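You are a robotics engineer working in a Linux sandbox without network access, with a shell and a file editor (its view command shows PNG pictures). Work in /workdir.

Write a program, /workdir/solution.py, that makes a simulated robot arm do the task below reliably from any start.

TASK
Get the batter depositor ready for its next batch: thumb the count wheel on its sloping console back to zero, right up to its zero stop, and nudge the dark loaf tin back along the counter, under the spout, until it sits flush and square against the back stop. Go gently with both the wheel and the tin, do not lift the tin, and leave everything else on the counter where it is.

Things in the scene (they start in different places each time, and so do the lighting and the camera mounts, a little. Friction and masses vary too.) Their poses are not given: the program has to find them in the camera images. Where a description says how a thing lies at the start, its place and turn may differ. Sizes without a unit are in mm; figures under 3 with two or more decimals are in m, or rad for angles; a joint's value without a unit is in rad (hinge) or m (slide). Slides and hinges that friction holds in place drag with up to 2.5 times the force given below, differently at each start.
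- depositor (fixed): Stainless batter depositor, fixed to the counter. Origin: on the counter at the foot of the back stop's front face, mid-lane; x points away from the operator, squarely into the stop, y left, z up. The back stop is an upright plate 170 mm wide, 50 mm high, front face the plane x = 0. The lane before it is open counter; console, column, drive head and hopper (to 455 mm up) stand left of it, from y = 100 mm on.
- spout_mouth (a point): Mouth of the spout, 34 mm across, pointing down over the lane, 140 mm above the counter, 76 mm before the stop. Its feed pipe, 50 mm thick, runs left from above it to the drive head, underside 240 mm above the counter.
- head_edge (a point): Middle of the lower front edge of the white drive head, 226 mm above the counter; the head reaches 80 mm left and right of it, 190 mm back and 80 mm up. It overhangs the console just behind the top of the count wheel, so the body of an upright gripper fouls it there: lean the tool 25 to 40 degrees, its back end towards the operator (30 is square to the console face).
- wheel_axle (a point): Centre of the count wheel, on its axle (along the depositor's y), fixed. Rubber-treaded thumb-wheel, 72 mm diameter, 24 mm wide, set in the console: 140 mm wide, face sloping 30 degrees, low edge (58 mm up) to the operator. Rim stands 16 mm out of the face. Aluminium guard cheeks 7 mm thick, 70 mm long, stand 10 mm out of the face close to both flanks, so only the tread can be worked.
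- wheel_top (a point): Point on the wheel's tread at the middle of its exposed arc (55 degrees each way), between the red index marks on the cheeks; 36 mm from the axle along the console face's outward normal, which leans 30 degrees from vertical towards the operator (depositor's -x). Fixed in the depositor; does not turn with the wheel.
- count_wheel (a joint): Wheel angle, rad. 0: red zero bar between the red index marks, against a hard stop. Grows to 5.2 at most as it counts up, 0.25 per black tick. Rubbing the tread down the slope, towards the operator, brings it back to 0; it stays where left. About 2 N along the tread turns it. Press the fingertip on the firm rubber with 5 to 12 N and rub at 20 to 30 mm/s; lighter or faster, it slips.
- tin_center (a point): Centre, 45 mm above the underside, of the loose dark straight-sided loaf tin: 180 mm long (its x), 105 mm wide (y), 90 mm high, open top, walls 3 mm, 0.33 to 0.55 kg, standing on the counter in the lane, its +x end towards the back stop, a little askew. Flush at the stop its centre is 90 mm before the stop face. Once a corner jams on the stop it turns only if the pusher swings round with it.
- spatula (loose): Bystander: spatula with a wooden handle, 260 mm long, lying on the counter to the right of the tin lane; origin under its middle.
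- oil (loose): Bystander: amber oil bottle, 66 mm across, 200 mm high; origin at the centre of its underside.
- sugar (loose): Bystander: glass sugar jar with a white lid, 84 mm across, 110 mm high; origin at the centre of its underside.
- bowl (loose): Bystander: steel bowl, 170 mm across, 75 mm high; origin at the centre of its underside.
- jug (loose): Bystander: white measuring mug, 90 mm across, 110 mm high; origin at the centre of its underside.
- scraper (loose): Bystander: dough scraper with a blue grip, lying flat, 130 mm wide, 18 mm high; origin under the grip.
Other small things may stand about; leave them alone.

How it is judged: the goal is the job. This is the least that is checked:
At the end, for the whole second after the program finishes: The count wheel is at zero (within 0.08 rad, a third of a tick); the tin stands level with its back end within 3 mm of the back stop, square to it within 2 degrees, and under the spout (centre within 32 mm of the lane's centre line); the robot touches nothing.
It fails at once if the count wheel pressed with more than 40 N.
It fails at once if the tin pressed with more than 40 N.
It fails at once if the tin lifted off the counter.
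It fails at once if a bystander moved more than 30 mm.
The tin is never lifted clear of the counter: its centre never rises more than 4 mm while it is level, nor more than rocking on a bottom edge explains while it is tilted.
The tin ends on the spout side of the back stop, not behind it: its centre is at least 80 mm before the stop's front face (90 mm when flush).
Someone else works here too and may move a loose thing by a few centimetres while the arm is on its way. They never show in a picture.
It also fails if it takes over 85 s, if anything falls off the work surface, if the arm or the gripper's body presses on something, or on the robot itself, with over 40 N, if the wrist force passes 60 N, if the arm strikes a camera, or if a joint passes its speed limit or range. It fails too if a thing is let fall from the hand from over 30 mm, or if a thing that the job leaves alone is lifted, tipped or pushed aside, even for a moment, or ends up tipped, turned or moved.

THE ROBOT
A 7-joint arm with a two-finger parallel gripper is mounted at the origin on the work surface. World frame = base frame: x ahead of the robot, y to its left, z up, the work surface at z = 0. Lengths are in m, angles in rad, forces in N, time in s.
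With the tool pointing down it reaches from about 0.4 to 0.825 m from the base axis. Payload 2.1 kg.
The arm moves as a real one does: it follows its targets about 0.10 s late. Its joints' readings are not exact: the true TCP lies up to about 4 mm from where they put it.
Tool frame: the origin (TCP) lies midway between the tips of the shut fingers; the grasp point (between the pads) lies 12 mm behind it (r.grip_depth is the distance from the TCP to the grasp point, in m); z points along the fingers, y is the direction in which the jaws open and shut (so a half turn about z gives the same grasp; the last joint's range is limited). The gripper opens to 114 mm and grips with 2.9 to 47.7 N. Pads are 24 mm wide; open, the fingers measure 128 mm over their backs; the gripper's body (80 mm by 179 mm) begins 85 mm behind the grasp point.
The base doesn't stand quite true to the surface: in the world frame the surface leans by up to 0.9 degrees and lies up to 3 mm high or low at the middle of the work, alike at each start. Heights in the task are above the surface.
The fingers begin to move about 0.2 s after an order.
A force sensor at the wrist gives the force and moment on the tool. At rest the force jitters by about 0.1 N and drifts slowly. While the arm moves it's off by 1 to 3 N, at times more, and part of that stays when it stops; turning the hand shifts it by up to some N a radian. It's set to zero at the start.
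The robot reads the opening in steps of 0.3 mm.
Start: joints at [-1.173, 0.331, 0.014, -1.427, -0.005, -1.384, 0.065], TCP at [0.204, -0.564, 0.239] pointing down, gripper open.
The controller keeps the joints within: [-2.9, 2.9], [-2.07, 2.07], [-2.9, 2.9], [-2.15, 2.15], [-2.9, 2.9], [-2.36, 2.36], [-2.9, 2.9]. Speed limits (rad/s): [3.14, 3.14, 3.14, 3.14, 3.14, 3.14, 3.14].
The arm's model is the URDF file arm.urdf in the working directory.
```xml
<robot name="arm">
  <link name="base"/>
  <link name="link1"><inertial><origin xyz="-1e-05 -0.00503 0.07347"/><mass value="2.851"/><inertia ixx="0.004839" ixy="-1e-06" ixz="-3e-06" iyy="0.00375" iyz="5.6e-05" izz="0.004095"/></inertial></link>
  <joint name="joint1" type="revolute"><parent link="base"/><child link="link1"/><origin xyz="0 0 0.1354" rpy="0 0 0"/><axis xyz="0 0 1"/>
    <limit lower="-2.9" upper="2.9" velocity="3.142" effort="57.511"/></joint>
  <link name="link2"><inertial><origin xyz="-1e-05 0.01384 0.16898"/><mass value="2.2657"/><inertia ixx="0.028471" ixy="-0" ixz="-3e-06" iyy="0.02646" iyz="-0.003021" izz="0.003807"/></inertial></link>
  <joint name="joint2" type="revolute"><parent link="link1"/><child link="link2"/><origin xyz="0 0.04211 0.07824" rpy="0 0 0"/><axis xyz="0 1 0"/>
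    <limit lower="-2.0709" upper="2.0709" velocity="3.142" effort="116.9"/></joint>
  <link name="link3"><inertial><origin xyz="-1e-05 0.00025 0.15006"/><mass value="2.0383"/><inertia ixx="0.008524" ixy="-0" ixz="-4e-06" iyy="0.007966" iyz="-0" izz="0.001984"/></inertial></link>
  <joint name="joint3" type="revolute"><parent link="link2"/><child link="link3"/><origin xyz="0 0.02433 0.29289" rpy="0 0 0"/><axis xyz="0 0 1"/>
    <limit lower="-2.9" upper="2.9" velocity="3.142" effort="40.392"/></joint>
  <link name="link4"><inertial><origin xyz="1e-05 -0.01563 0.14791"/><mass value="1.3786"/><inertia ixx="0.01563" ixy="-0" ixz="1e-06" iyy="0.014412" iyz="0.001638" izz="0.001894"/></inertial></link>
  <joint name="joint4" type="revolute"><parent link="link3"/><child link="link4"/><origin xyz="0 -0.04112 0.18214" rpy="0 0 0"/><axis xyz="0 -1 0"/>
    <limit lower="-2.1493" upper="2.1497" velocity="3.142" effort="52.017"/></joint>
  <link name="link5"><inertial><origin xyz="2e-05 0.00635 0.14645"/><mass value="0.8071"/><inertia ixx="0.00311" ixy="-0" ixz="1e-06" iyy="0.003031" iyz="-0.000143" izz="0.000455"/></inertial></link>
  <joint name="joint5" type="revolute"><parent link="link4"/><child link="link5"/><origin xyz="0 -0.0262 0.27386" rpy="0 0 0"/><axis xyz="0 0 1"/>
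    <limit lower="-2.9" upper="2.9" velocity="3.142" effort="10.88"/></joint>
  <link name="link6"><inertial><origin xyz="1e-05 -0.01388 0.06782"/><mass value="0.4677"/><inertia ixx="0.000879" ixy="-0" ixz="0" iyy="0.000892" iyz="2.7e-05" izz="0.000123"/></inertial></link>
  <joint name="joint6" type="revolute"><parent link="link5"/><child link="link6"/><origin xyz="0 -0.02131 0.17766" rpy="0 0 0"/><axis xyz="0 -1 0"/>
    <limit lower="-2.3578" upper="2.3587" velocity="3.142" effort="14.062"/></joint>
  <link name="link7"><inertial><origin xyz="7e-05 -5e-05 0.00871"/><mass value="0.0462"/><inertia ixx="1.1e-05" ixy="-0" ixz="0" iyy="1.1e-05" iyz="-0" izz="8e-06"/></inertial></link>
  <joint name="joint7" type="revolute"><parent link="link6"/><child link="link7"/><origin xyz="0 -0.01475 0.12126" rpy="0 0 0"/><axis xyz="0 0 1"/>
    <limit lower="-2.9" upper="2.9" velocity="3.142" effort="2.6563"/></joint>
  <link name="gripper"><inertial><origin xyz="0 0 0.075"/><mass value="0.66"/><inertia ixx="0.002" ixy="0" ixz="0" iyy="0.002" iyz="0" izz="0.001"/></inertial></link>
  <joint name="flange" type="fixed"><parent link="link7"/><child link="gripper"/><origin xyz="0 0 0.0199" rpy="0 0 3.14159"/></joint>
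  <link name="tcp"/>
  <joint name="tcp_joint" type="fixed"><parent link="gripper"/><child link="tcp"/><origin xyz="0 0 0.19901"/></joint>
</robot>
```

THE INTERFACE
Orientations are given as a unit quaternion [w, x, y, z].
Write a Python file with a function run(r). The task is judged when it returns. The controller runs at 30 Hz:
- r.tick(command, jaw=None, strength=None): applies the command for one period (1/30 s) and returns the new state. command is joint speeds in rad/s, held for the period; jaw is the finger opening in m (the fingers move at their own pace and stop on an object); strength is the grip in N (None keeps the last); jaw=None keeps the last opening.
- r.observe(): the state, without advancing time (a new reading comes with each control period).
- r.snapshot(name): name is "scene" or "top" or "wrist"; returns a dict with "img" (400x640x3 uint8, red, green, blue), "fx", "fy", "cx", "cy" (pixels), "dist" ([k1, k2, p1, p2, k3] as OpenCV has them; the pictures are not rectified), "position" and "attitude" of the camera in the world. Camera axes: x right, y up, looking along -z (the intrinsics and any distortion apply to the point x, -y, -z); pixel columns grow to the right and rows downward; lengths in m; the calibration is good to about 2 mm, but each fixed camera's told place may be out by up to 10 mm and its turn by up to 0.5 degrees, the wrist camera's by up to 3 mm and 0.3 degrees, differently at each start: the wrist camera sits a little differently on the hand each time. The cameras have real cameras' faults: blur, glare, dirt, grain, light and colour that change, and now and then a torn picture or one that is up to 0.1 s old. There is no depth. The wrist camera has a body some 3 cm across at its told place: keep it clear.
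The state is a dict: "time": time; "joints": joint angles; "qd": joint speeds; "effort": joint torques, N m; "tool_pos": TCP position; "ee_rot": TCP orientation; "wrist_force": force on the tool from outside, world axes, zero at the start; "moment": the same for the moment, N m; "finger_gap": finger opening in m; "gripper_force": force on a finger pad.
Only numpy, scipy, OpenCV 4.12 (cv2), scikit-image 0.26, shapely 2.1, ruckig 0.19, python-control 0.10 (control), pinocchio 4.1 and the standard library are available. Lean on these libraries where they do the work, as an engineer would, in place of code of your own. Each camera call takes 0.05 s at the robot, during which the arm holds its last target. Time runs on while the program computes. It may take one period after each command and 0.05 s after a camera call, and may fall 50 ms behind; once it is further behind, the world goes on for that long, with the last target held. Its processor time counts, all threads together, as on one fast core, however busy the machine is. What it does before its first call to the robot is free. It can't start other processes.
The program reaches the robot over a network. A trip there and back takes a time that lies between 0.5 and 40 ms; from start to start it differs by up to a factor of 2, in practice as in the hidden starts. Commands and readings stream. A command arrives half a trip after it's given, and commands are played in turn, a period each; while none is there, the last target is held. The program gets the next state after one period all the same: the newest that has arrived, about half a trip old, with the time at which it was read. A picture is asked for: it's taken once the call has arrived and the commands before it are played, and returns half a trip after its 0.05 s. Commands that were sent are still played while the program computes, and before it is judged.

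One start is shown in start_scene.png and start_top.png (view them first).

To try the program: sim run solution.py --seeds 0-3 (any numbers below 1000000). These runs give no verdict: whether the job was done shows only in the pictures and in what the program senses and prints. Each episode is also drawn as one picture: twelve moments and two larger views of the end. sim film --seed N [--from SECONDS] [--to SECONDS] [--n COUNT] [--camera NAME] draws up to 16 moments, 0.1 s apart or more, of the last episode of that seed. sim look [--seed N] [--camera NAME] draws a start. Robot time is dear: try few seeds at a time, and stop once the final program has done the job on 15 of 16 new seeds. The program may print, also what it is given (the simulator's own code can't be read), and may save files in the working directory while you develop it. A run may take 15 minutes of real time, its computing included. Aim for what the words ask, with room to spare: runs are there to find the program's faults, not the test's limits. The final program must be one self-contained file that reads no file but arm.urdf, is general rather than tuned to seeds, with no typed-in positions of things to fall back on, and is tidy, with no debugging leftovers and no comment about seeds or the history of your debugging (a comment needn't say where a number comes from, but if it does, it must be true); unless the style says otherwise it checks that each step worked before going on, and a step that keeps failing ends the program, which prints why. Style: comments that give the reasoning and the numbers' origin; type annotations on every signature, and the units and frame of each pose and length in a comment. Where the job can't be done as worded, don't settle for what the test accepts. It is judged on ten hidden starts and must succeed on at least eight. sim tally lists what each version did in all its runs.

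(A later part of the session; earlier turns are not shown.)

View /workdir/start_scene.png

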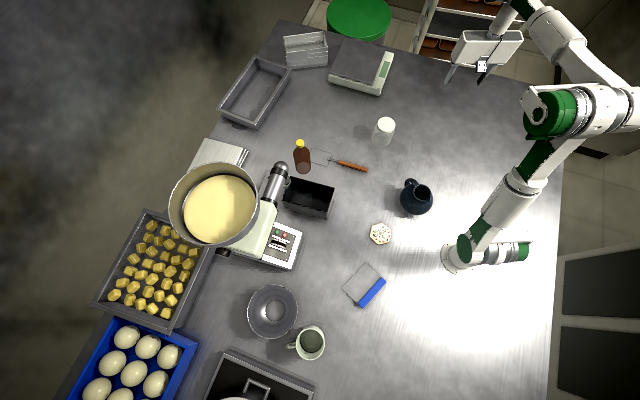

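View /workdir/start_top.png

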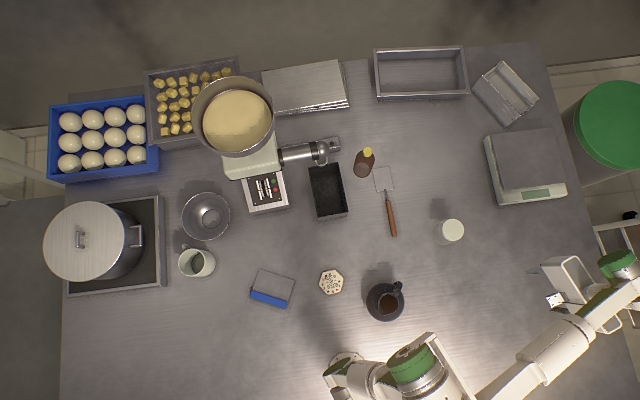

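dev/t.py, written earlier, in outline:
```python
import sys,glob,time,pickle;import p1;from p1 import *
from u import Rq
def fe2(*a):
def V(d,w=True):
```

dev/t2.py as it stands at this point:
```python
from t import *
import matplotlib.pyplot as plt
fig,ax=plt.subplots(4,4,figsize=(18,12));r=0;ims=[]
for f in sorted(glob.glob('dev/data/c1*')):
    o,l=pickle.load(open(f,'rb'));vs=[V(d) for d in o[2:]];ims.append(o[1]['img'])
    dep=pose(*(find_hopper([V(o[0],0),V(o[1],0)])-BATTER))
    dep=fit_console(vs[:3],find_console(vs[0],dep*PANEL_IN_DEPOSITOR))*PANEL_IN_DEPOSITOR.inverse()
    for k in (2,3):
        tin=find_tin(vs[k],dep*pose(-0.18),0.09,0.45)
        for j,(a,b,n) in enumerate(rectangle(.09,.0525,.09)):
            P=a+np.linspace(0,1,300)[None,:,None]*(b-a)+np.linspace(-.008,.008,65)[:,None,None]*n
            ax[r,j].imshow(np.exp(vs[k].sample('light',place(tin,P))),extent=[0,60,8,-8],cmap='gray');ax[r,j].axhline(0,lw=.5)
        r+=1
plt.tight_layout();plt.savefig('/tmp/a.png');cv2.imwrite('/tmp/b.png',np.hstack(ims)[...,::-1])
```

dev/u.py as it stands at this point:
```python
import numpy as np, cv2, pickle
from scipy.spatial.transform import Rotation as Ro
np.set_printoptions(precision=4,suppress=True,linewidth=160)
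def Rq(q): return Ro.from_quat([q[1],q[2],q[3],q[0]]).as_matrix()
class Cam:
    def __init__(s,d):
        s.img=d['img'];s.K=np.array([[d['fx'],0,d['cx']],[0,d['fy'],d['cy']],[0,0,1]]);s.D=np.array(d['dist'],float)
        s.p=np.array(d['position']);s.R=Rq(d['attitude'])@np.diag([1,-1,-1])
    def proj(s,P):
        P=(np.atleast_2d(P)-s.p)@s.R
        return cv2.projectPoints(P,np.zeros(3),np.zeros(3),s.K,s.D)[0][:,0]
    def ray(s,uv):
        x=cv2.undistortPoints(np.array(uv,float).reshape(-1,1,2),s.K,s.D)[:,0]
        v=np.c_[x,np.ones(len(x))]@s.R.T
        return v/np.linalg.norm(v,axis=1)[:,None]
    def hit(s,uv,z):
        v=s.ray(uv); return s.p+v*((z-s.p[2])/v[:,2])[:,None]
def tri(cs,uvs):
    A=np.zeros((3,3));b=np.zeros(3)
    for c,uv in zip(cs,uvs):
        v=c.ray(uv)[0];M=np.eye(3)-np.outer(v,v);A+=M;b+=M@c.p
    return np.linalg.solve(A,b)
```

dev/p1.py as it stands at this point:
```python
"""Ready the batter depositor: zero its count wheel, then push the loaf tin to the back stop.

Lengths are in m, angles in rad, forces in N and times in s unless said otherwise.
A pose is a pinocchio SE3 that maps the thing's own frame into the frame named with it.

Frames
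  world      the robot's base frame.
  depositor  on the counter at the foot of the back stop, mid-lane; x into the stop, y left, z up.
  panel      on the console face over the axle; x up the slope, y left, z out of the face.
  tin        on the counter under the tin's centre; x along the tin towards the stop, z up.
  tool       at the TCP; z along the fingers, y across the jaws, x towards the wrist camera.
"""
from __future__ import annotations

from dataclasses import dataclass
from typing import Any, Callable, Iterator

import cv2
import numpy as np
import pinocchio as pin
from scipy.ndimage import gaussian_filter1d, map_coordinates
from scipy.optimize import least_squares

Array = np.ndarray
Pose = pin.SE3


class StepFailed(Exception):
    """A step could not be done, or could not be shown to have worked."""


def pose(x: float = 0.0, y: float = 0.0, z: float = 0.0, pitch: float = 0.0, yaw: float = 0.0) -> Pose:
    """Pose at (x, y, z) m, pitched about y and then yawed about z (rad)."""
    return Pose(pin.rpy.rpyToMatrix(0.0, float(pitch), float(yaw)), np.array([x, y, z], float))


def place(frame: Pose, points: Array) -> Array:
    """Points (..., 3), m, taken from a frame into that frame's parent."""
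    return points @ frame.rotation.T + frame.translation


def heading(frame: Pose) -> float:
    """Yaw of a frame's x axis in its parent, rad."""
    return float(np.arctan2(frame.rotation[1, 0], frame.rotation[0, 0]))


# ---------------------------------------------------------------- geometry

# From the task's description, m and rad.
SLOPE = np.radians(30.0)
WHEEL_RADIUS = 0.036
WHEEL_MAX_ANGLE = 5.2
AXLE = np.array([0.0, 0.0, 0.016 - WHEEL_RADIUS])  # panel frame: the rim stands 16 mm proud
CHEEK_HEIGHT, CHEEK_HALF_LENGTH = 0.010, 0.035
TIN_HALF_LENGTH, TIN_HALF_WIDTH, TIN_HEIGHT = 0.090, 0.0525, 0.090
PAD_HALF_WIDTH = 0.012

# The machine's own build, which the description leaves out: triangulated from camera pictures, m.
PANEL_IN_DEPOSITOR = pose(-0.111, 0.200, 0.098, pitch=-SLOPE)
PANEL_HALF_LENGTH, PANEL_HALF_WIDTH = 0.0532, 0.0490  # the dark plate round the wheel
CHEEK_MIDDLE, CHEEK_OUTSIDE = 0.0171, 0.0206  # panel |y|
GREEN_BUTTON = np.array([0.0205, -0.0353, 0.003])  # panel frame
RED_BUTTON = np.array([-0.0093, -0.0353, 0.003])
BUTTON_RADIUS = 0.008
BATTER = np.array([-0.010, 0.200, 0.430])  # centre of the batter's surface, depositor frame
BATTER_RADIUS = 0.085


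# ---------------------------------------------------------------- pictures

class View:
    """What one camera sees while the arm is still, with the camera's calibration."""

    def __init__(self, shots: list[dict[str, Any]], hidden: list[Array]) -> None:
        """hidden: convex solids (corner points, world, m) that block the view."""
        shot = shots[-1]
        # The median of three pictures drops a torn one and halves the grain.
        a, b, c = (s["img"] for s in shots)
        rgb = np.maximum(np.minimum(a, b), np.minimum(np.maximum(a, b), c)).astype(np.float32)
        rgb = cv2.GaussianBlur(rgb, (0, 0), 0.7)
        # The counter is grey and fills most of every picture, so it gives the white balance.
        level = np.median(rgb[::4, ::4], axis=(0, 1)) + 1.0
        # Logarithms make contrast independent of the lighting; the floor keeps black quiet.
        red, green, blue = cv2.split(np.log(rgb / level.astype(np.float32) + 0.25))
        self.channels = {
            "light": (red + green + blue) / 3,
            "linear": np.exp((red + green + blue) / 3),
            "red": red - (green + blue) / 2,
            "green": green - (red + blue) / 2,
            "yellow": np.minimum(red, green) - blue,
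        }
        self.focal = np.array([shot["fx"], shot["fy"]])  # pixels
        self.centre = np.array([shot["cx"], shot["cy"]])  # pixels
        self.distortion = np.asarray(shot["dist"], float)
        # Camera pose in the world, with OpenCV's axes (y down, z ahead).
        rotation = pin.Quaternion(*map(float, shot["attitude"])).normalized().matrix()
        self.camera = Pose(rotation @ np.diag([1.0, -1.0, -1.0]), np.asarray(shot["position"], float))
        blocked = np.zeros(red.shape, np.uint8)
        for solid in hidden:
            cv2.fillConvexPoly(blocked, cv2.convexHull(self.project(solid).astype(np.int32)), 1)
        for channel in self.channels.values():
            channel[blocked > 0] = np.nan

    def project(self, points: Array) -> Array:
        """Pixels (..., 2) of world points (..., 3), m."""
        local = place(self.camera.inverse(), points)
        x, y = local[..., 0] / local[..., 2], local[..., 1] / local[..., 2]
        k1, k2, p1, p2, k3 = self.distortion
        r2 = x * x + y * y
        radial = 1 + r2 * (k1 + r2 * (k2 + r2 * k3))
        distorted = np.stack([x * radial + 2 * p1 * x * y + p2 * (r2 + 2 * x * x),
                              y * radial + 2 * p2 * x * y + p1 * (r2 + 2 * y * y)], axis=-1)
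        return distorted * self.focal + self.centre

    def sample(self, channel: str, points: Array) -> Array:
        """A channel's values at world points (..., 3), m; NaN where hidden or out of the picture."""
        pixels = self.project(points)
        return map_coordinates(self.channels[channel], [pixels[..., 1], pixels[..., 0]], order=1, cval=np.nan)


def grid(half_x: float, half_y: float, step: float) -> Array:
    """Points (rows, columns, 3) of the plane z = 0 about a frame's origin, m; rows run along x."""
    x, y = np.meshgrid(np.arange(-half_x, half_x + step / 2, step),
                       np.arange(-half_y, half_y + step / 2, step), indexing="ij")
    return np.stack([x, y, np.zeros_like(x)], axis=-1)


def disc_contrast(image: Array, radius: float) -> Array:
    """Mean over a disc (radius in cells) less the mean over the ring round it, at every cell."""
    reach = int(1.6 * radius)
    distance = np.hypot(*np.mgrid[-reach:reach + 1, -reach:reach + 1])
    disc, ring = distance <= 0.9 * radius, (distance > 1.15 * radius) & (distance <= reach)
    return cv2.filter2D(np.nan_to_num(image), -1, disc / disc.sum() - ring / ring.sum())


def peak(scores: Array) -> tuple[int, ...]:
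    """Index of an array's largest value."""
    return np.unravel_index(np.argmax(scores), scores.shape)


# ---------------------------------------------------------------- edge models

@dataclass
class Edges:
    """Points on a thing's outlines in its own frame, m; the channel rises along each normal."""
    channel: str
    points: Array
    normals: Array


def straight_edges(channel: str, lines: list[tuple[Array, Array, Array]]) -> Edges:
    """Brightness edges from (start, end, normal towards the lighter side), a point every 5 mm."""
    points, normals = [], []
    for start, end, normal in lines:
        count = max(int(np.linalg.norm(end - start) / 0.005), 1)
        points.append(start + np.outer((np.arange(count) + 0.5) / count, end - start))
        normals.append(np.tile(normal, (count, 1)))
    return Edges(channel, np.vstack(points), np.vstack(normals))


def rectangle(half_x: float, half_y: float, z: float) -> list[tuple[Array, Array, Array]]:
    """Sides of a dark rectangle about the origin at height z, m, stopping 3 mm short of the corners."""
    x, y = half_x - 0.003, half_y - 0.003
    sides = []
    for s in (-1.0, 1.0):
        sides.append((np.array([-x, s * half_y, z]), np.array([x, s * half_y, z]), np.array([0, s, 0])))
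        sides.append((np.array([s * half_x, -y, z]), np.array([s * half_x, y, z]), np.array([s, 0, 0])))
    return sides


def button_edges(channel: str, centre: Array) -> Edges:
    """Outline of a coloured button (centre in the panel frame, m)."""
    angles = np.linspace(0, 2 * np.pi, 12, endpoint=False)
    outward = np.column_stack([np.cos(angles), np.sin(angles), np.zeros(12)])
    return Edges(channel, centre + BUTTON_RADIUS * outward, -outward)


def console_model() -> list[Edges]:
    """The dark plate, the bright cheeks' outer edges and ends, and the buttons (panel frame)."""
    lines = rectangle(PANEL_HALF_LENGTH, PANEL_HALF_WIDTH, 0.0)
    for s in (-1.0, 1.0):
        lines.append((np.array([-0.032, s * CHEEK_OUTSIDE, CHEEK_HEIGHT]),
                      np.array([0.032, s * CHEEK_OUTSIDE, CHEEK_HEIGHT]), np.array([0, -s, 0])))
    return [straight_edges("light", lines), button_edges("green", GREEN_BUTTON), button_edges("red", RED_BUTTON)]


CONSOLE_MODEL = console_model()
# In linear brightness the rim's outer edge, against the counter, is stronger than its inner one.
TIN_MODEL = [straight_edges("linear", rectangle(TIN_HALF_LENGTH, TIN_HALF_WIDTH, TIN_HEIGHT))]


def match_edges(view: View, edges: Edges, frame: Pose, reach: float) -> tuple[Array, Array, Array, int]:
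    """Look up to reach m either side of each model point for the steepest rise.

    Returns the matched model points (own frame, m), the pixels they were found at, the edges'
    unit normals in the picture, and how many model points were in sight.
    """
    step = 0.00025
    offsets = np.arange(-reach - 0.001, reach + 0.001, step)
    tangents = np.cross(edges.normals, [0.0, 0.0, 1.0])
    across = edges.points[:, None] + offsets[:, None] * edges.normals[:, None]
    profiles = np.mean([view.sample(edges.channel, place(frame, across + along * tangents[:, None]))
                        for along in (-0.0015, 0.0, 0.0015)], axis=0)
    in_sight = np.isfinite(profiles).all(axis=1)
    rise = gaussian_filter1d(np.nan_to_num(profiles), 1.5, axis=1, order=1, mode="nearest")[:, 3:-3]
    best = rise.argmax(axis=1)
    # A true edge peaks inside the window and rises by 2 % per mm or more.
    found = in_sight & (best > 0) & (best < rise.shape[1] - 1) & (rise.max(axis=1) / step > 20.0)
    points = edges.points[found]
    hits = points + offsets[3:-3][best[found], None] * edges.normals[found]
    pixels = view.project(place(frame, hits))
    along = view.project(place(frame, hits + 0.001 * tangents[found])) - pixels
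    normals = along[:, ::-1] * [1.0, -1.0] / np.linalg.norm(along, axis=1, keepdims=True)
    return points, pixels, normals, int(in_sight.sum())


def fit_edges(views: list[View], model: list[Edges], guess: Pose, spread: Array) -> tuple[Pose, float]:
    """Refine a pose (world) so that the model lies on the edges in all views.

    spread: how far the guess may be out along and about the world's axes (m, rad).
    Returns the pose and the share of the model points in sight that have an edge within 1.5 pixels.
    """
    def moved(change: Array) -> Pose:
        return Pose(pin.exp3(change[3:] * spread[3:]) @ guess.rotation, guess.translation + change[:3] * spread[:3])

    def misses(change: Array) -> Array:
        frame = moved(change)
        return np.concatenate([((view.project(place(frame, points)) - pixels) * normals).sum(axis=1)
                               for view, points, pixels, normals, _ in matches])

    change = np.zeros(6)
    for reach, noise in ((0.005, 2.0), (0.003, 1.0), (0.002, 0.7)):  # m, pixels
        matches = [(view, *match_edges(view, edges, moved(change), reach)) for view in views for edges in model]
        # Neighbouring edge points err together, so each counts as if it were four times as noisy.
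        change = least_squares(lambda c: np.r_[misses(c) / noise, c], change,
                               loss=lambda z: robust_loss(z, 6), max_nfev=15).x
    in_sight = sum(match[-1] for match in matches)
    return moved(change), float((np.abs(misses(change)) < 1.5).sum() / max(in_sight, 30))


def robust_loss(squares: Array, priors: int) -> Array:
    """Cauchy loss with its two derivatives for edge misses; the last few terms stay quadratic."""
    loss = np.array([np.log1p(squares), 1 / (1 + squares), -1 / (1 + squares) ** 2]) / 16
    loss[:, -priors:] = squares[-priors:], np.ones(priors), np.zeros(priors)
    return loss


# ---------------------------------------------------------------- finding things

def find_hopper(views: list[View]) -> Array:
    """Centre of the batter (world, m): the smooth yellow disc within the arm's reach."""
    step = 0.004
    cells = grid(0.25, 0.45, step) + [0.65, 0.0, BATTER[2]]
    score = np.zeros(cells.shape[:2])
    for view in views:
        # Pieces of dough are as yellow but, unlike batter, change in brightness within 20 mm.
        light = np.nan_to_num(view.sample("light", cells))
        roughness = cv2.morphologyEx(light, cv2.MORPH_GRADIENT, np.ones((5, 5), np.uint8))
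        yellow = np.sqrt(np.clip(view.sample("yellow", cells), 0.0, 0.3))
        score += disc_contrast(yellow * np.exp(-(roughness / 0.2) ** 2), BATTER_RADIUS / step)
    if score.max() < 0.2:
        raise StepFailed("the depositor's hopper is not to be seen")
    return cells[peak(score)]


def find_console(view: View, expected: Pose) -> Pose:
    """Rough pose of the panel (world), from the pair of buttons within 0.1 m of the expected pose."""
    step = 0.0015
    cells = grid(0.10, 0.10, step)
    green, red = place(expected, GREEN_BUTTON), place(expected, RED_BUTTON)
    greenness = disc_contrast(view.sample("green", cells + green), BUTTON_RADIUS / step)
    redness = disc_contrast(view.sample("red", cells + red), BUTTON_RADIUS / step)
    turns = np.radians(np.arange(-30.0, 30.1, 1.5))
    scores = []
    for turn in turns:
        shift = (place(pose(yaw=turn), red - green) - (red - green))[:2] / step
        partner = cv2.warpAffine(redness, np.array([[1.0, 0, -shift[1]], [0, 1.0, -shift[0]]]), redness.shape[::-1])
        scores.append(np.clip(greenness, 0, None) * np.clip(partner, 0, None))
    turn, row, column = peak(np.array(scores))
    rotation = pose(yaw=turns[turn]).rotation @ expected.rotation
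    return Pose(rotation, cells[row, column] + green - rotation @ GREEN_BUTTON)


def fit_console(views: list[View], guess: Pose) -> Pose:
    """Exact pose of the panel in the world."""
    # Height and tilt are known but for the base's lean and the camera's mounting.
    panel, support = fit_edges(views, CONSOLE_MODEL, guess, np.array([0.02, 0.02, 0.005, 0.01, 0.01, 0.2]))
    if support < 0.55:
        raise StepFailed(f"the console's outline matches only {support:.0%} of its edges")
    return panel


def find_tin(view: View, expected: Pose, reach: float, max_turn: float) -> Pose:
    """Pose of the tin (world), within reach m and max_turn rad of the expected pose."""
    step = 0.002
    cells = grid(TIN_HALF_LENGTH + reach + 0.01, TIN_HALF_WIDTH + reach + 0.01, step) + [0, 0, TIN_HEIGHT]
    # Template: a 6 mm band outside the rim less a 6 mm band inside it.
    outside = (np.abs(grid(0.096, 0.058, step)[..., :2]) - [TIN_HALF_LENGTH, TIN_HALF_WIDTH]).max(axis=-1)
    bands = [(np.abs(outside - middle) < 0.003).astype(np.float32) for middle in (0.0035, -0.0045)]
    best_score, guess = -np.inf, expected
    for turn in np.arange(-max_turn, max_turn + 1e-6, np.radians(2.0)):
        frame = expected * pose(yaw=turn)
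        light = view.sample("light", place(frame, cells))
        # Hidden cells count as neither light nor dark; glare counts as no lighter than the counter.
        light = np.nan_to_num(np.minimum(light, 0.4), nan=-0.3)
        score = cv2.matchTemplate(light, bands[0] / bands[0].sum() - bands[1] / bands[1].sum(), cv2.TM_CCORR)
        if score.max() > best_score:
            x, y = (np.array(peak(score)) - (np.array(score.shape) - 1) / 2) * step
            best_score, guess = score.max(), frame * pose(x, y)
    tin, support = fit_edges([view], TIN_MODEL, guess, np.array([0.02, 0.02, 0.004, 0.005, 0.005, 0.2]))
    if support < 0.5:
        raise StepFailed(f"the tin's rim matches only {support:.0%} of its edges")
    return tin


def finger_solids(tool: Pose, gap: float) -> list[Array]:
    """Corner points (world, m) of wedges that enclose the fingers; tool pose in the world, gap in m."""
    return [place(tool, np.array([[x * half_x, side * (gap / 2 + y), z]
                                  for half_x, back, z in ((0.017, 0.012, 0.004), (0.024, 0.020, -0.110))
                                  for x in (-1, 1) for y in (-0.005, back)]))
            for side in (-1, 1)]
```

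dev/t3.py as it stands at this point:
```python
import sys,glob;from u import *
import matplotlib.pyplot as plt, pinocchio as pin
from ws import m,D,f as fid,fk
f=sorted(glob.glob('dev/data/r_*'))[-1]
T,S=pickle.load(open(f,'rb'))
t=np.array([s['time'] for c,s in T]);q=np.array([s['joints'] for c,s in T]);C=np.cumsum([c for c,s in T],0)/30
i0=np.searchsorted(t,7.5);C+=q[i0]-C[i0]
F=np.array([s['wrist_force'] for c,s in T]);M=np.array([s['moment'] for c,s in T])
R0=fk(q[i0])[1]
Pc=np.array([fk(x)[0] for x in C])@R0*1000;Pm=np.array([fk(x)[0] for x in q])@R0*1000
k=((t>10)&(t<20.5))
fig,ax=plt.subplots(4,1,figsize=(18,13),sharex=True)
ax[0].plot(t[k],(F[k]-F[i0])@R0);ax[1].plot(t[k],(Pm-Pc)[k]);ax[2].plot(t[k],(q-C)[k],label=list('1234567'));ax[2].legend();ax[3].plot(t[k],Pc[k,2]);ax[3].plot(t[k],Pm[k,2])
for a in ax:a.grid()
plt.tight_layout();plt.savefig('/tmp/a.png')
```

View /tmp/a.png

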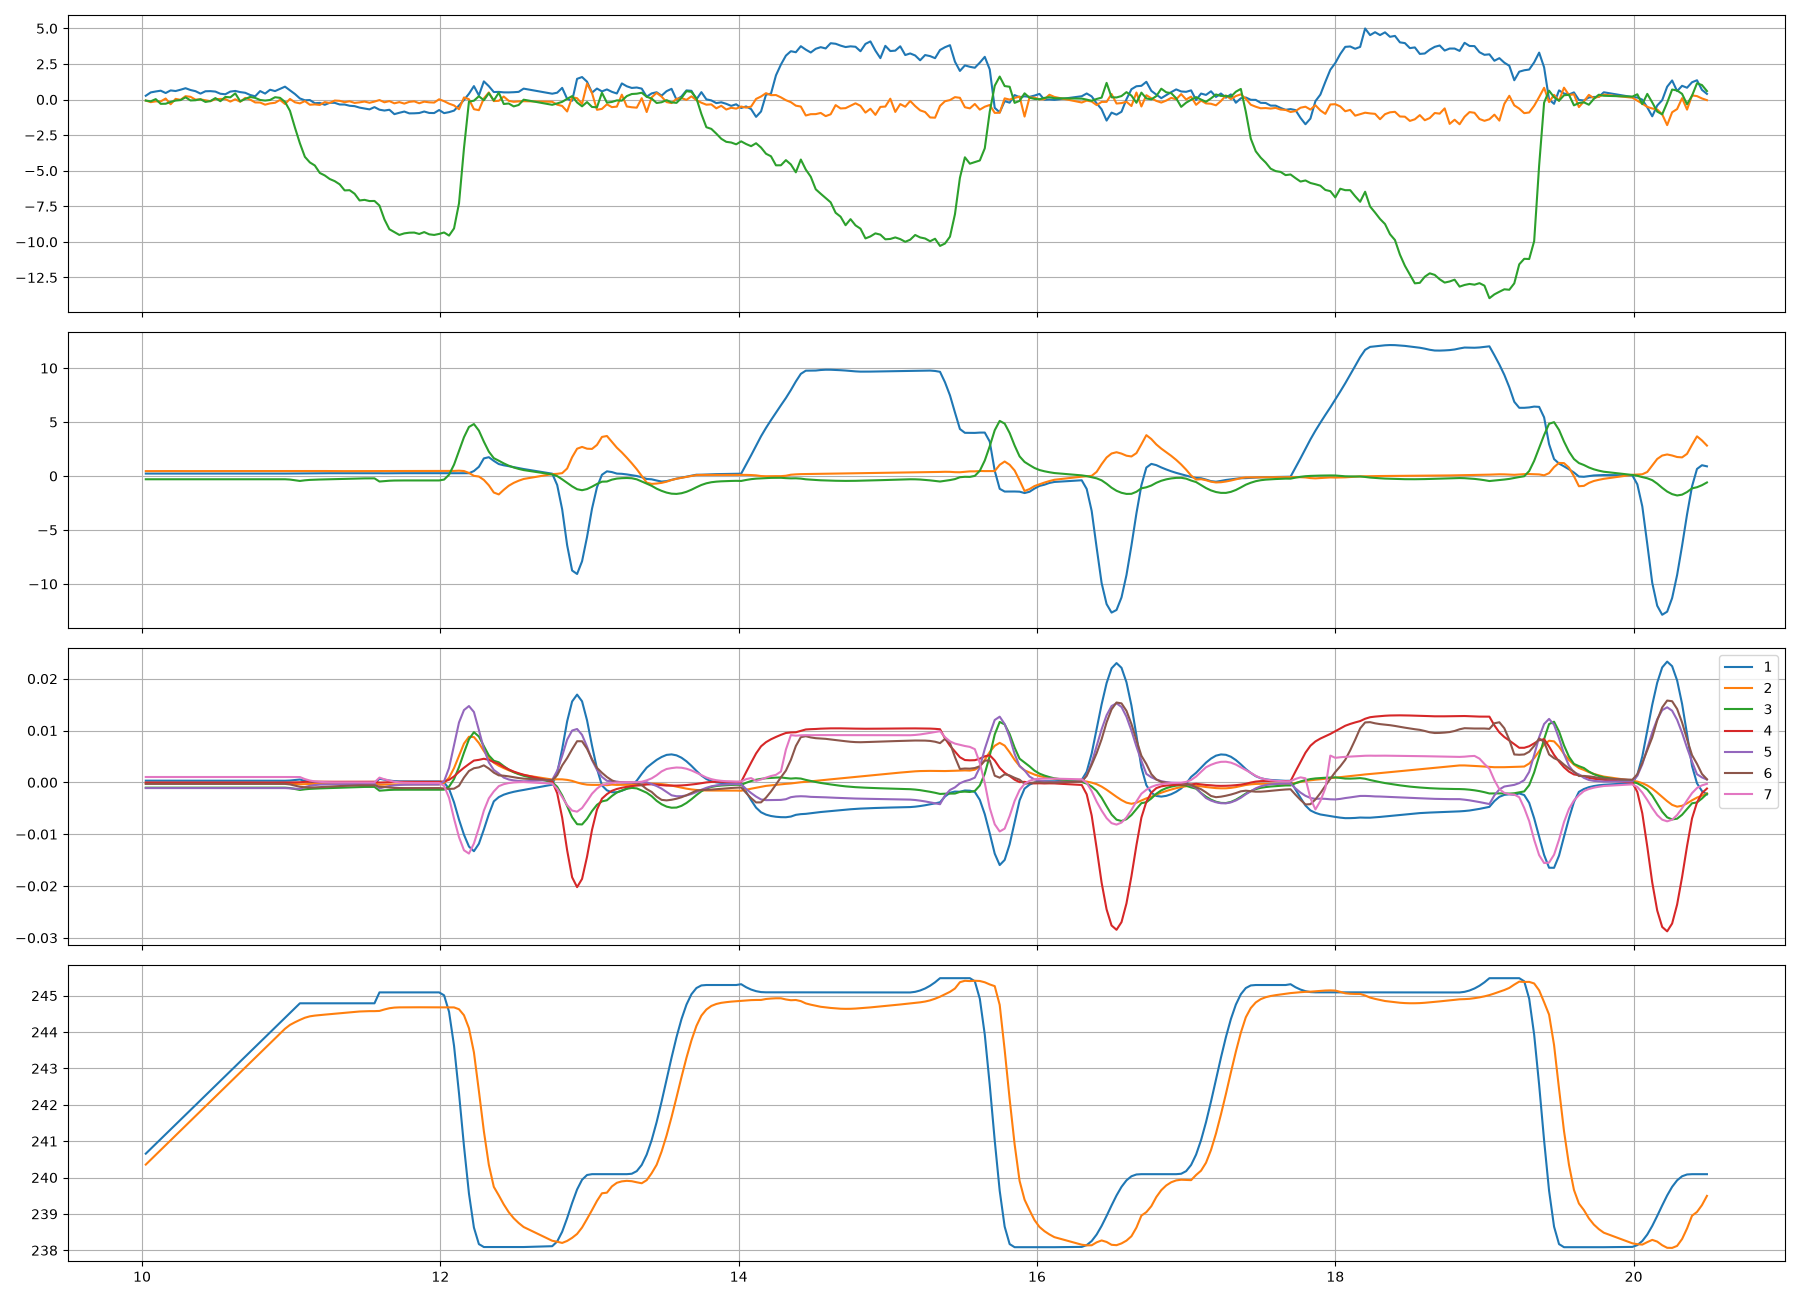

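```bash
cd /workdir; cat > dev/t2.py <<'E'
from t import *
p1.fit_edges=fe
o,l=pickle.load(open(sorted(glob.glob('dev/data/c1*'))[0],'rb'))
for s in range(10,39):
    d=dict(o[0]);d['img']=cv2.imread(f'dev/looks/top_{s}.png')[...,::-1];v=V(d,0)
    dep=pose(*(find_hopper([v])-BATTER))
    g=find_console(v,dep*PANEL_IN_DEPOSITOR)
    # yaw from hopper and console together
    w=place(dep,BATTER)-g.translation
    p,su=fe([v],CONSOLE_MODEL,g,np.array([.02,.02,.003,.003,.003,.2]));dep=p*PANEL_IN_DEPOSITOR.inverse()
    try:r=dep.inverse()*find_tin(v,dep*pose(-0.18),0.09,0.45);print(s,dep.translation[:2],round(np.degrees(heading(dep)),1),round(su,2),r.translation[:2]*1000,round(np.degrees(heading(r)),1))
    except Exception as e:print(s,e)
E
python dev/t2.py
```

```text
10 [ 0.6774 -0.1229] -5.6 0.65 [-180.8439   -0.5298] -5.3
11 [ 0.628  -0.0246] -8.0 0.71 [-168.4179   -9.359 ] -7.0
12 [ 0.7379 -0.0877] 3.4 0.79 [-155.8386   -3.1963] -5.1
13 [ 0.691  -0.1318] -10.2 0.73 [-164.434   -10.7798] 10.6
14 [ 0.7491 -0.0527] 2.4 0.75 [-168.495    -5.9406] 5.3
15 [ 0.6897 -0.1229] -11.8 0.77 [-170.4477  -12.0008] -3.3
16 [ 0.6618 -0.018 ] -1.4 0.66 [-151.836     4.9279] 4.2
17 [ 0.7323 -0.1493] -1.9 0.68 [-151.8847  -17.2572] 0.8
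18 [ 0.7312 -0.052 ] -11.4 0.81 [-151.6499   -3.0766] 1.7
19 [ 0.6392 -0.1246] -11.8 0.82 [-185.3655   -0.0978] 2.1
20 [ 0.6832 -0.0233] -0.9 0.7 [-188.4859  -14.9435] 10.1
21 [ 0.6638 -0.0273] -14.0 0.55 [-155.6593   -1.3873] -4.2
22 [ 0.6924 -0.032 ] 0.9 0.74 [-177.3313  -20.4288] 2.0
23 [ 0.7119 -0.161 ] -10.3 0.61 [-170.7962    6.9539] -6.9
24 [ 0.6847 -0.0329] 6.8 0.48 [-202.2678   10.9322] -19.6
25 [ 0.6708 -0.0491] 5.7 0.82 [-166.4073    8.2899] -8.2
26 [ 0.7043 -0.0331] 2.6 0.83 [-163.5673  -11.1599] -0.2
27 [ 0.6631 -0.0224] -8.5 0.65 [-148.8491    0.9486] -5.0
28 [0.6844 0.0321] -12.5 0.7 [-198.6631   -9.5573] 11.2
29 [ 0.6537 -0.0687] -4.8 0.63 [-201.0113  -19.4756] -3.9
30 [ 0.6698 -0.1975] -1.9 0.69 [-160.0678    0.2957] -5.9
31 [ 0.7093 -0.0189] 6.0 0.81 [-161.516     0.0282] 3.2
32 [ 0.7725 -0.1077] -4.9 0.92 [-185.534    -3.2061] 11.2
33 [ 0.7165 -0.1893] -7.9 0.75 [-174.2064  -13.444 ] 0.9
34 [ 0.6513 -0.0823] -7.9 0.59 [-155.8221   -0.6538] 16.9
35 [ 0.6458 -0.0598] 6.8 0.73 [-200.7551  -20.4869] 9.3
36 [ 0.7002 -0.1168] -5.2 0.59 [-167.1654   -5.8033] 8.4
37 [ 0.693  -0.2849] -0.6 0.77 [-179.7018    4.0505] -13.9
38 [ 0.7457 -0.2635] -13.7 0.9 [-187.4148  -11.7675] 5.0
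```

```bash
cd /workdir; python - <<'E'
s=open('dev/p1.py').read()
s=s.replace("import least_squares","import least_squares, lsq_linear").replace("Iterator\n","Iterator, TypeVar\n",1).replace("Pose = pin.SE3\n",'Pose = pin.SE3\nResult = TypeVar("Result")\n')
s=s.replace("PAD_HALF_WIDTH = 0.012\n","")
s=s.replace('''def find_tin(''','''def read_wheel(view: View, panel: Pose) -> float | None:
    """The wheel's angle in rad, or None while its red bar is still round the back."""
    # Fitting this view alone cancels the errors of the camera's mounting and of the joints.
    panel = fit_console([view], panel)
    angles = np.arange(-0.25, 0.9, 0.005)

    def red_line(points: Array) -> tuple[float, float]:
        """Angle (rad) and strength of the reddest row of points (angles, across, 3; panel frame, m)."""
        redness = np.nan_to_num(view.sample("red", place(panel, points))).mean(axis=1)
        redness -= np.median(redness)
        top = redness > 0.5 * redness.max()
        top &= np.abs(angles - angles[redness.argmax()]) < 0.1
        return float(np.average(angles[top], weights=redness[top])) if top.any() else 0.0, float(redness.max())

    angle, y = np.meshgrid(angles, np.linspace(-0.010, 0.010, 11), indexing="ij")
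    bar, bar_red = red_line(AXLE + np.stack([WHEEL_RADIUS * np.sin(angle), y, WHEEL_RADIUS * np.cos(angle)], -1))
    angle, y = np.meshgrid(angles, np.outer([-1, 1], CHEEK_MIDDLE + np.array([-0.001, 0.001])), indexing="ij")
    mark, mark_red = red_line(np.stack([WHEEL_RADIUS * angle, y, np.full_like(y, CHEEK_HEIGHT)], -1))
    print(f"   DBG bar {bar:.3f} {bar_red:.2f} mark {mark:.3f} {mark_red:.2f}")
    if mark_red < 0.08 or abs(mark) > 0.05:
        raise StepFailed("the wheel's index marks are not to be seen")
    return bar - mark if bar_red > max(0.4 * mark_red, 0.1) else None


def find_tin(''')
open('dev/p1.py','w').write(s)
E
cat > dev/p3.py <<'E'

    def examine(self, read: Callable[[View], Result], shift: float) -> Result:
        """Read something off a wrist view. Glare or dirt on the lens may spoil that, so on
        failure look again from shift m further back and to either side."""
        start = self.target
        for side in (1.0, -1.0):
            try:
                return read(self.look())
            except StepFailed as error:
                print(f"looking again: {error}")
                self.move(start * pose(-shift / 2, side * shift, -shift))
        return read(self.look())


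# ---------------------------------------------------------------- the count wheel

TIP_HALF_WIDTH = 0.009  # m, of the flat of the fingertips along tool x, as the wrist camera shows it
# 35 degrees of lean, 5 more than square to the face, keeps the wrist camera clear of the drive head.
WHEEL_LEAN = np.radians(35.0)
STROKE_START, STROKE_END = 0.014, -0.016  # m up the slope; the tip stays above the cheeks throughout
RUB_FORCE, RUB_SPEED = 8.5, 0.025  # N and m/s: the middles of the ranges given
# m/s per N. The contact measured some 8 N/mm, so the loop settles in 0.4 s, well above the arm's lag.
PRESS_GAIN = 0.0003
WHEEL_TOLERANCE = 0.035  # rad
OVERRUN = 0.004  # m of rubbing beyond zero, which brings the wheel right up to its stop


def over_wheel(panel: Pose, along: float, height: float) -> Pose:
    """Tool pose (world) with the fingertip along m up the slope and height m above the tread."""
    return panel * pose(*AXLE, pitch=SLOPE - WHEEL_LEAN) * hand(along, 0.0, WHEEL_RADIUS + height, 0.0)


def tread_drop(along: float) -> float:
    """How far (m) the tip must sink to stay on the round tread once its flat has passed the top."""
    return max(abs(along) - TIP_HALF_WIDTH, 0.0) ** 2 / (2 * WHEEL_RADIUS)


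def locate_console(arm: Arm) -> Pose:
    """Find the panel (world), ending with the hand before the wheel."""
    depositor = pose(*(find_hopper([arm.look("top"), arm.look("scene")]) - BATTER))
    # From here the wrist camera takes in the whole console and stays 0.1 m short of the hopper.
    arm.swing_to(depositor * hand(-0.22, 0.17, 0.26, SLOPE))
    expected = depositor * PANEL_IN_DEPOSITOR
    far, rough = arm.examine(lambda view: (view, fit_console([view], find_console(view, expected))), 0.03)
    arm.move(over_wheel(rough, -0.025, 0.045))
    return arm.examine(lambda near: fit_console([far, near], rough), 0.025)


def rub(arm: Arm, panel: Pose, tread: float, length: float, margin: float) -> float:
    """Rub the tread length m down the slope and lift off.

    tread is the height at which the tread is expected, good to margin (both m, as for over_wheel).
    Returns the height at which it was felt.
    """
    origin = over_wheel(panel, 0.0, 0.0)
    outward = -origin.rotation[:, 2]
    along, height = STROKE_START, tread + margin

    def press(climb: float, tip_along: float) -> None:
        nonlocal height
        if np.linalg.norm(arm.force) > 25.0:
            raise StepFailed("the force on the wheel rose too high")
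        height += climb * PERIOD
        arm.step(over_wheel(panel, along, height - tread_drop(tip_along)))

    arm.move(over_wheel(panel, along, tread + max(margin, 0.005)), 0.07)
    arm.move(over_wheel(panel, along, height - tread_drop(along)), 0.02)
    arm.tare()
    while arm.force @ outward < 2.0:
        if height < tread - margin - 0.004:
            raise StepFailed("the fingertip did not meet the wheel")
        press(-0.004, along)
    felt = height
    for _ in range(round(1.0 / PERIOD)):
        if arm.force @ outward > 6.0:
            break
        press(PRESS_GAIN * (arm.force @ outward - RUB_FORCE), along)

    # The arm gives along the slope, so the tip trails its target by some 10 mm: go by the joints'
    # readings. At the zero stop the tip stalls, and the target's own limit ends the stroke.
    end = STROKE_START - length
    while (tip := origin.actInv(arm.measured.translation)[0]) > end + 0.002 and along > end - 0.012:
        along -= RUB_SPEED * PERIOD
        press(PRESS_GAIN * (arm.force @ outward - RUB_FORCE), tip - 0.1 * RUB_SPEED)
    # Lift while the target is still ahead of the tip, so that nothing drags the wheel back up.
    arm.move(over_wheel(panel, along, felt + 0.006), 0.03, max_force=25.0)
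    return felt


def zero_wheel(arm: Arm, panel: Pose) -> None:
    """Thumb the wheel down until a stroke has run it into its stop and the red bar shows zero."""
    def reading() -> float | None:
        return arm.examine(lambda view: read_wheel(view, panel), 0.02)

    full_stroke = STROKE_START - STROKE_END
    angle = reading()
    arm.jaw = 0.0
    arm.hold(0.6)
    tread, margin = 0.0, 0.009  # at first only the camera says where the tread is
    for stroke in range(1, int(WHEEL_MAX_ANGLE * WHEEL_RADIUS / full_stroke) + 6):
        needed = np.inf if angle is None else max(angle, 0.0) * WHEEL_RADIUS + OVERRUN
        tread, margin = rub(arm, panel, tread, min(needed, full_stroke), margin), 0.002
        if needed < full_stroke:  # after a short stroke the fingers still hide the index marks
            arm.move(over_wheel(panel, -0.026, tread + 0.008), 0.06)
        angle = reading()
        print(f"   DBG t {arm.state['time']:.1f} tread {tread*1000:.1f}")
        if needed <= full_stroke and angle is not None and abs(angle) < WHEEL_TOLERANCE:
            print(f"wheel at {angle:+.3f} rad after {stroke} strokes")
            return
    raise StepFailed("the wheel does not come to zero")


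# ---------------------------------------------------------------- the tin

PUSH_HEIGHT = 0.035  # m: below the top of the stop, so that pressing against it cannot tip the tin
PUSH_GAP = 0.076  # m between the fingers, which leaves 7 mm of the end wall outside each
STANDOFF = 0.014  # m between the fingers and the tin while they come down behind it
STEER_GAP = 0.004  # m before the stop, where steering ends and seating begins
SEAT_FORCE = 11.0  # N: three times what the heaviest tin drags with at a friction coefficient of 0.7
LANE_TOLERANCE, GAP_TOLERANCE, SQUARE_TOLERANCE = 0.028, 0.005, np.radians(1.3)


def level(depositor: Pose, thing: Pose) -> Pose:
    """A world pose as a pose on the counter in the depositor frame."""
    local = depositor.actInv(thing)
    return pose(*local.translation[:2], yaw=heading(local))


def gap_to_stop(tin: Pose) -> float:
    """Distance (m) from the stop to the nearer back corner of the tin (depositor frame)."""
    return float(-place(tin, np.array([[TIN_HALF_LENGTH, s * TIN_HALF_WIDTH, 0.0] for s in (-1, 1)]))[:, 0].max())


def pusher(depositor: Pose, tin: Pose, ahead: float, aside: float = 0.0, height: float = PUSH_HEIGHT) -> Pose:
    """Tool pose (world) with the fingertips' leading edge ahead m past the near end of the tin
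    (depositor frame), aside m left of its middle and height m above the counter."""
    edge = depositor * tin * pose(ahead - TIN_HALF_LENGTH, aside, height)
    # Leaning back keeps the wrist camera off the spout, but near the base the elbow runs out of
    # travel: by the arm's model each degree of lean needs 6 mm more radius, from 0.37 m.
    lean = np.radians(np.clip((np.hypot(*edge.translation[:2]) - 0.37) / 0.006, -8.0, 18.0))
    return edge * hand(0.0, 0.0, 0.0, lean) * pose(-TIP_HALF_WIDTH)


def fingers_on_tin(depositor: Pose, tin: Pose, tool: Pose) -> Pose:
    """The fingertips' leading edge (tool pose in the world) relative to the middle of the tin's near end."""
    return (tin * pose(-TIN_HALF_LENGTH)).actInv(level(depositor, tool * pose(TIP_HALF_WIDTH)))


def plan_push(tin: Pose) -> tuple[Array, Array]:
    """Path that squares and centres the tin (depositor frame) on its way to the stop.

    A slowly pushed body with an ellipsoidal limit surface slips sideways by fy/fx and turns by
    (moment/fx)/c^2 per unit of travel. It stays on both fingers while fy/fx is within friction
    and the push acts between them; these two bounded inputs are found by least squares.
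    Returns the distances travelled (m) and the tin's x, y (m) and yaw (rad) at each.
    """
    count = 8
    (x, y, _), yaw = tin.translation, heading(tin)
    step = max(-TIN_HALF_LENGTH - STEER_GAP - x, 0.002) / count
    c = 0.095  # m; near the half diagonal, as if it stood on its corners, the hardest case to turn
    sums = np.tril(np.ones((count, count))) * step
    turn = np.hstack([-TIN_HALF_LENGTH * sums, -sums]) / c ** 2  # inputs: slips, then offsets
    drift = np.hstack([sums, 0 * sums]) + (sums - np.eye(count) * step / 2) @ turn
    travel = step * np.arange(1, count + 1)
    limits = np.repeat([0.25, 0.032], count)
    # Each term is scaled by how much of it is acceptable; the last step should be square already.
    rows = np.vstack([turn[-1] / 0.004, turn[-2] / 0.02, drift[-1] / 0.012, np.diag(np.sqrt(step / 0.03) / limits)])
    wanted = np.r_[-yaw / 0.004, -yaw / 0.02, -(y + yaw * travel[-1]) / 0.012, np.zeros(2 * count)]
    inputs = lsq_linear(rows, wanted, bounds=(-limits, limits), method="bvls").x
    path = np.column_stack([x + travel, y + yaw * travel + drift @ inputs, yaw + turn @ inputs])
    return np.r_[0.0, travel], np.vstack([[x, y, yaw], path])


def survey_tin(arm: Arm, depositor: Pose, x: float) -> Pose:
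    """Look for the tin from above the lane, x m along it; returns its pose in the depositor frame."""
    arm.move(depositor * hand(x, 0.0, 0.19, np.radians(22.0)), 0.15)
    expected = depositor * pose(-0.16)
    return level(depositor, arm.examine(lambda view: find_tin(view, expected, 0.09, 0.5), 0.025))


def track_tin(arm: Arm, depositor: Pose, tin: Pose, reach: float) -> Pose:
    """The tin's pose (depositor frame), within reach m of where it is expected."""
    return level(depositor, find_tin(arm.look(), depositor * tin, reach, 5.0 * reach))


def line_up(arm: Arm, depositor: Pose, tin: Pose) -> Pose:
    """Bring the open fingers down behind the tin and up to it; returns its pose (depositor frame)."""
    arm.jaw = PUSH_GAP
    # Someone may move the tin meanwhile, so hover until a fresh look agrees with the last.
    for _ in range(3):
        arm.move(pusher(depositor, tin, -STANDOFF, height=TIN_HEIGHT + 0.025))
        earlier, tin = tin, track_tin(arm, depositor, tin, 0.05)
        if np.linalg.norm(fingers_on_tin(depositor, tin, arm.target).translation - [-STANDOFF, 0, 0]) < 0.005:
            break
    else:
        raise StepFailed("the tin does not keep still")
    arm.move(pusher(depositor, tin, -STANDOFF), 0.05, max_force=6.0)
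    arm.hold(0.2)
    arm.tare()
    forward = (depositor * tin).rotation[:, 0]
    for ahead in np.arange(-STANDOFF, 0.005, 0.012 * PERIOD):
        arm.step(pusher(depositor, tin, ahead))
        if ahead > -0.006 and arm.force @ forward > 1.2:
            break
    return track_tin(arm, depositor, tin, 0.04)


def steer(arm: Arm, depositor: Pose, tin: Pose) -> Pose:
    """Push the tin to just short of the stop, looking after every leg; poses in the depositor frame."""
    for _ in range(12):
        print(f"   DBG t {arm.state['time']:.1f} tin {tin.translation[:2]*1000} {np.degrees(heading(tin)):.2f}")
        if gap_to_stop(tin) < STEER_GAP + 0.003:
            return tin
        grip = fingers_on_tin(depositor, tin, arm.target)
        (ahead, aside, _), twist = grip.translation, heading(grip)
        print(f"   DBG   grip {ahead*1000:.1f} {aside*1000:.1f} {np.degrees(twist):.2f} F {arm.force}")
        if abs(ahead) > 0.015 or abs(aside) > 0.011 or abs(twist) > 0.1:
            raise StepFailed("the tin has left the fingers")
        travel, path = plan_push(tin)
        leg = travel[-1] / np.ceil(travel[-1] / 0.028)
        for share, pace in ease(0.3 + leg / 0.03):
            x, y, yaw = (np.interp(share * leg, travel, column) for column in path.T)
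            tin = pose(x, y, yaw=yaw)
            # The hand keeps its place on the end wall and takes up the heading that the tin should have.
            wall = tin * pose(-TIN_HALF_LENGTH) * pose(yaw=twist * (1 - share)) * pose(TIN_HALF_LENGTH)
            arm.step(pusher(depositor, wall, ahead, aside), drift=PERIOD * pace)
            if np.linalg.norm(arm.force) > SEAT_FORCE:
                tin = track_tin(arm, depositor, tin, 0.02)
                if gap_to_stop(tin) > 0.012:
                    raise StepFailed("the tin is held up short of the stop")
                return tin
        tin = track_tin(arm, depositor, tin, 0.02)
    raise StepFailed("the tin does not advance")


def seat(arm: Arm, depositor: Pose, tin: Pose) -> None:
    """Press the tin (depositor frame) home with the shut fingers on the middle of its end.

    A push in the middle turns it about whichever corner meets the stop first, provided that the
    hand swings round with it: so the hand yields sideways to the force it feels.
    """
    arm.move(arm.target * pose(-0.010), 0.04)
    arm.jaw = 0.0
    arm.move(pusher(depositor, tin, -0.008), 0.03)
    arm.hold(0.7)
    arm.tare()
    ahead, aside, pressed = -0.008, 0.0, 0.0
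    while pressed < 1.0:  # s at the seating force without swinging
        back, side, _ = depositor.rotation.T @ arm.force * [-1, 1, 1]
        swing = np.clip(0.003 * (side - np.clip(side, -0.5, 0.5)), -0.01, 0.01) if back > 4.0 else 0.0
        ahead += np.clip(0.003 * (SEAT_FORCE - back), -0.012, 0.012) * PERIOD
        aside += swing * PERIOD
        pressed += PERIOD * (back > SEAT_FORCE - 2.0) * (1.0 if abs(swing) < 0.002 else 0.2)
        if ahead > 0.06 or abs(aside) > 0.045 or np.linalg.norm(arm.force) > 25.0:
            raise StepFailed("the tin does not come to rest against the stop")
        arm.step(pusher(depositor, tin, ahead, aside))
    felt = level(depositor, arm.measured * pose(TIP_HALF_WIDTH)).translation
    print(f"   DBG seat {ahead*1000:.1f} {aside*1000:.1f} felt {felt*1000} F {depositor.rotation.T @ arm.force}")
    arm.move(pusher(depositor, tin, ahead - 0.035, aside), 0.04, max_force=25.0)


def withdraw(arm: Arm) -> None:
    """Take the hand 10 mm back, so that it drags on nothing, and then up above the tin."""
    back = arm.target * pose(-0.010)
    arm.move(back, 0.04, max_force=30.0)
    arm.jaw = JAW_OPEN
    arm.move(pose(z=max(TIN_HEIGHT + 0.03 - back.translation[2], 0.01)) * back, 0.1, max_force=30.0)


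def dock_tin(arm: Arm, depositor: Pose) -> None:
    """Push the tin under the spout, flush and square against the stop, and check it by eye."""
    tin = survey_tin(arm, depositor, -0.21)
    for _ in range(3):
        print(f"   DBG t {arm.state['time']:.1f} survey {tin.translation[:2]*1000} {np.degrees(heading(tin)):.2f}")
        try:
            seat(arm, depositor, steer(arm, depositor, line_up(arm, depositor, tin)))
            seated = True
        except StepFailed as error:
            print(f"push broken off: {error}")
            seated = False
        withdraw(arm)
        tin = survey_tin(arm, depositor, -0.21)
        gap, aside, askew = -tin.translation[0] - TIN_HALF_LENGTH, tin.translation[1], heading(tin)
        print(f"tin seen {gap * 1000:.1f} mm from the stop, {aside * 1000:+.1f} mm off the lane's centre, "
              f"{np.degrees(askew):+.2f} degrees askew")
        if seated and abs(gap) < GAP_TOLERANCE and abs(askew) < SQUARE_TOLERANCE:
            if abs(aside) > LANE_TOLERANCE:
                raise StepFailed("the tin is against the stop but not under the spout")
            return
    raise StepFailed("the tin does not sit flush and square against the stop")


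def run(r: Any) -> None:
    """Zero the wheel, then dock the tin."""
    arm = Arm(r)
    try:
        panel = locate_console(arm)
        print(f"   DBG panel {panel.translation} {np.degrees(pin.rpy.matrixToRpy(panel.rotation))}")
        zero_wheel(arm, panel)
        arm.jaw = JAW_OPEN
        arm.move(over_wheel(panel, -0.04, 0.08))
        dock_tin(arm, panel * PANEL_IN_DEPOSITOR.inverse())
        print("done: the wheel is at zero and the tin is against the stop")
    except StepFailed as error:
        print(f"stopped: {error}")
E
cat > dev/mk.sh <<'E'
cat dev/p1.py dev/p2.py dev/p3.py > dev/sol.py
(cat dev/sol.py; echo "np.set_printoptions(precision=2,suppress=True)"; cat dev/rec.py) > dev/exp.py
E
sh dev/mk.sh; cat > dev/t4.py <<'E'
from sol import *
import pickle,glob
from u import Rq
np.set_printoptions(precision=3,suppress=True)
for x,y,a in [(-.15,.02,12),(-.15,-.02,12),(-.2,.02,12),(-.2,0,-7),(-.15,0,0),(-.15,.04,0),(-.11,.01,2)]:
    t,p=plan_push(pose(x,y,yaw=np.radians(a)));print(x,y,a,p[:,1]*1000,np.degrees(p[:,2]).round(1))
T,S=pickle.load(open(sorted(glob.glob('dev/data/r_*'))[-1],'rb'))
W=[s for s in S if s['name']=='wrist']
panel=Pose(pin.rpy.rpyToMatrix(*np.radians([0.1,-29.98,7.51])),np.array([0.5584,0.23,0.0972]))
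for i in range(3,len(W),3):
    s=W[i]['state'];v=View(W[i:i+3],finger_solids(Pose(Rq(s['ee_rot']),s['tool_pos']),s['finger_gap']))
    try:print(read_wheel(v,panel))
    except StepFailed as e:print(e)
E
python dev/t4.py
```

```text
-0.15 0.02 12 [20.    22.309 24.214 25.726 26.857 27.619 28.025 28.085 26.602] [12.  10.   8.2  6.4  4.7  3.1  1.6  0.2  0. ]
-0.15 -0.02 12 [-20.    -17.434 -15.024 -12.777 -10.701  -8.801  -7.086  -5.562  -5.136] [12.  10.5  8.9  7.3  5.6  3.8  2.   0.2 -0. ]
-0.2 0.02 12 [20.    22.795 24.535 25.273 25.077 24.067 22.408 20.266 18.143] [12.   9.1  6.4  4.   1.9  0.6 -0.1 -0.   0. ]
-0.2 0 -7 [ 0.    -1.81  -3.186 -4.168 -4.797 -5.114 -5.159 -4.973 -4.467] [-7.  -5.5 -4.1 -3.  -2.  -1.1 -0.5 -0.  -0. ]
-0.15 0 0 [0. 0. 0. 0. 0. 0. 0. 0. 0.] [0. 0. 0. 0. 0. 0. 0. 0. 0.]
-0.15 0.04 0 [40.    38.82  37.39  35.741 33.908 31.984 30.108 28.303 26.608] [ 0.  -0.8 -1.3 -1.6 -1.6 -1.3 -0.8 -0.1  0. ]
-0.11 0.01 2 [10.    10.066 10.116 10.151 10.171 10.176 10.167 10.144 10.006] [2.  1.7 1.4 1.1 0.8 0.6 0.3 0.1 0. ]
   DBG bar 0.445 0.01 mark 0.013 0.50
None
   DBG bar 0.594 0.05 mark 0.043 0.16
None
   DBG bar 0.270 0.01 mark 0.015 0.68
None
   DBG bar 0.524 0.01 mark 0.015 0.70
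None
   DBG bar 0.532 0.01 mark 0.015 0.70
None
   DBG bar 0.672 0.82 mark 0.015 0.70
0.657312168973541
   DBG bar 0.016 0.93 mark 0.015 0.67
0.00036755312042577835
   DBG bar 0.011 0.88 mark 0.013 0.62
-0.0017179808542318823
```

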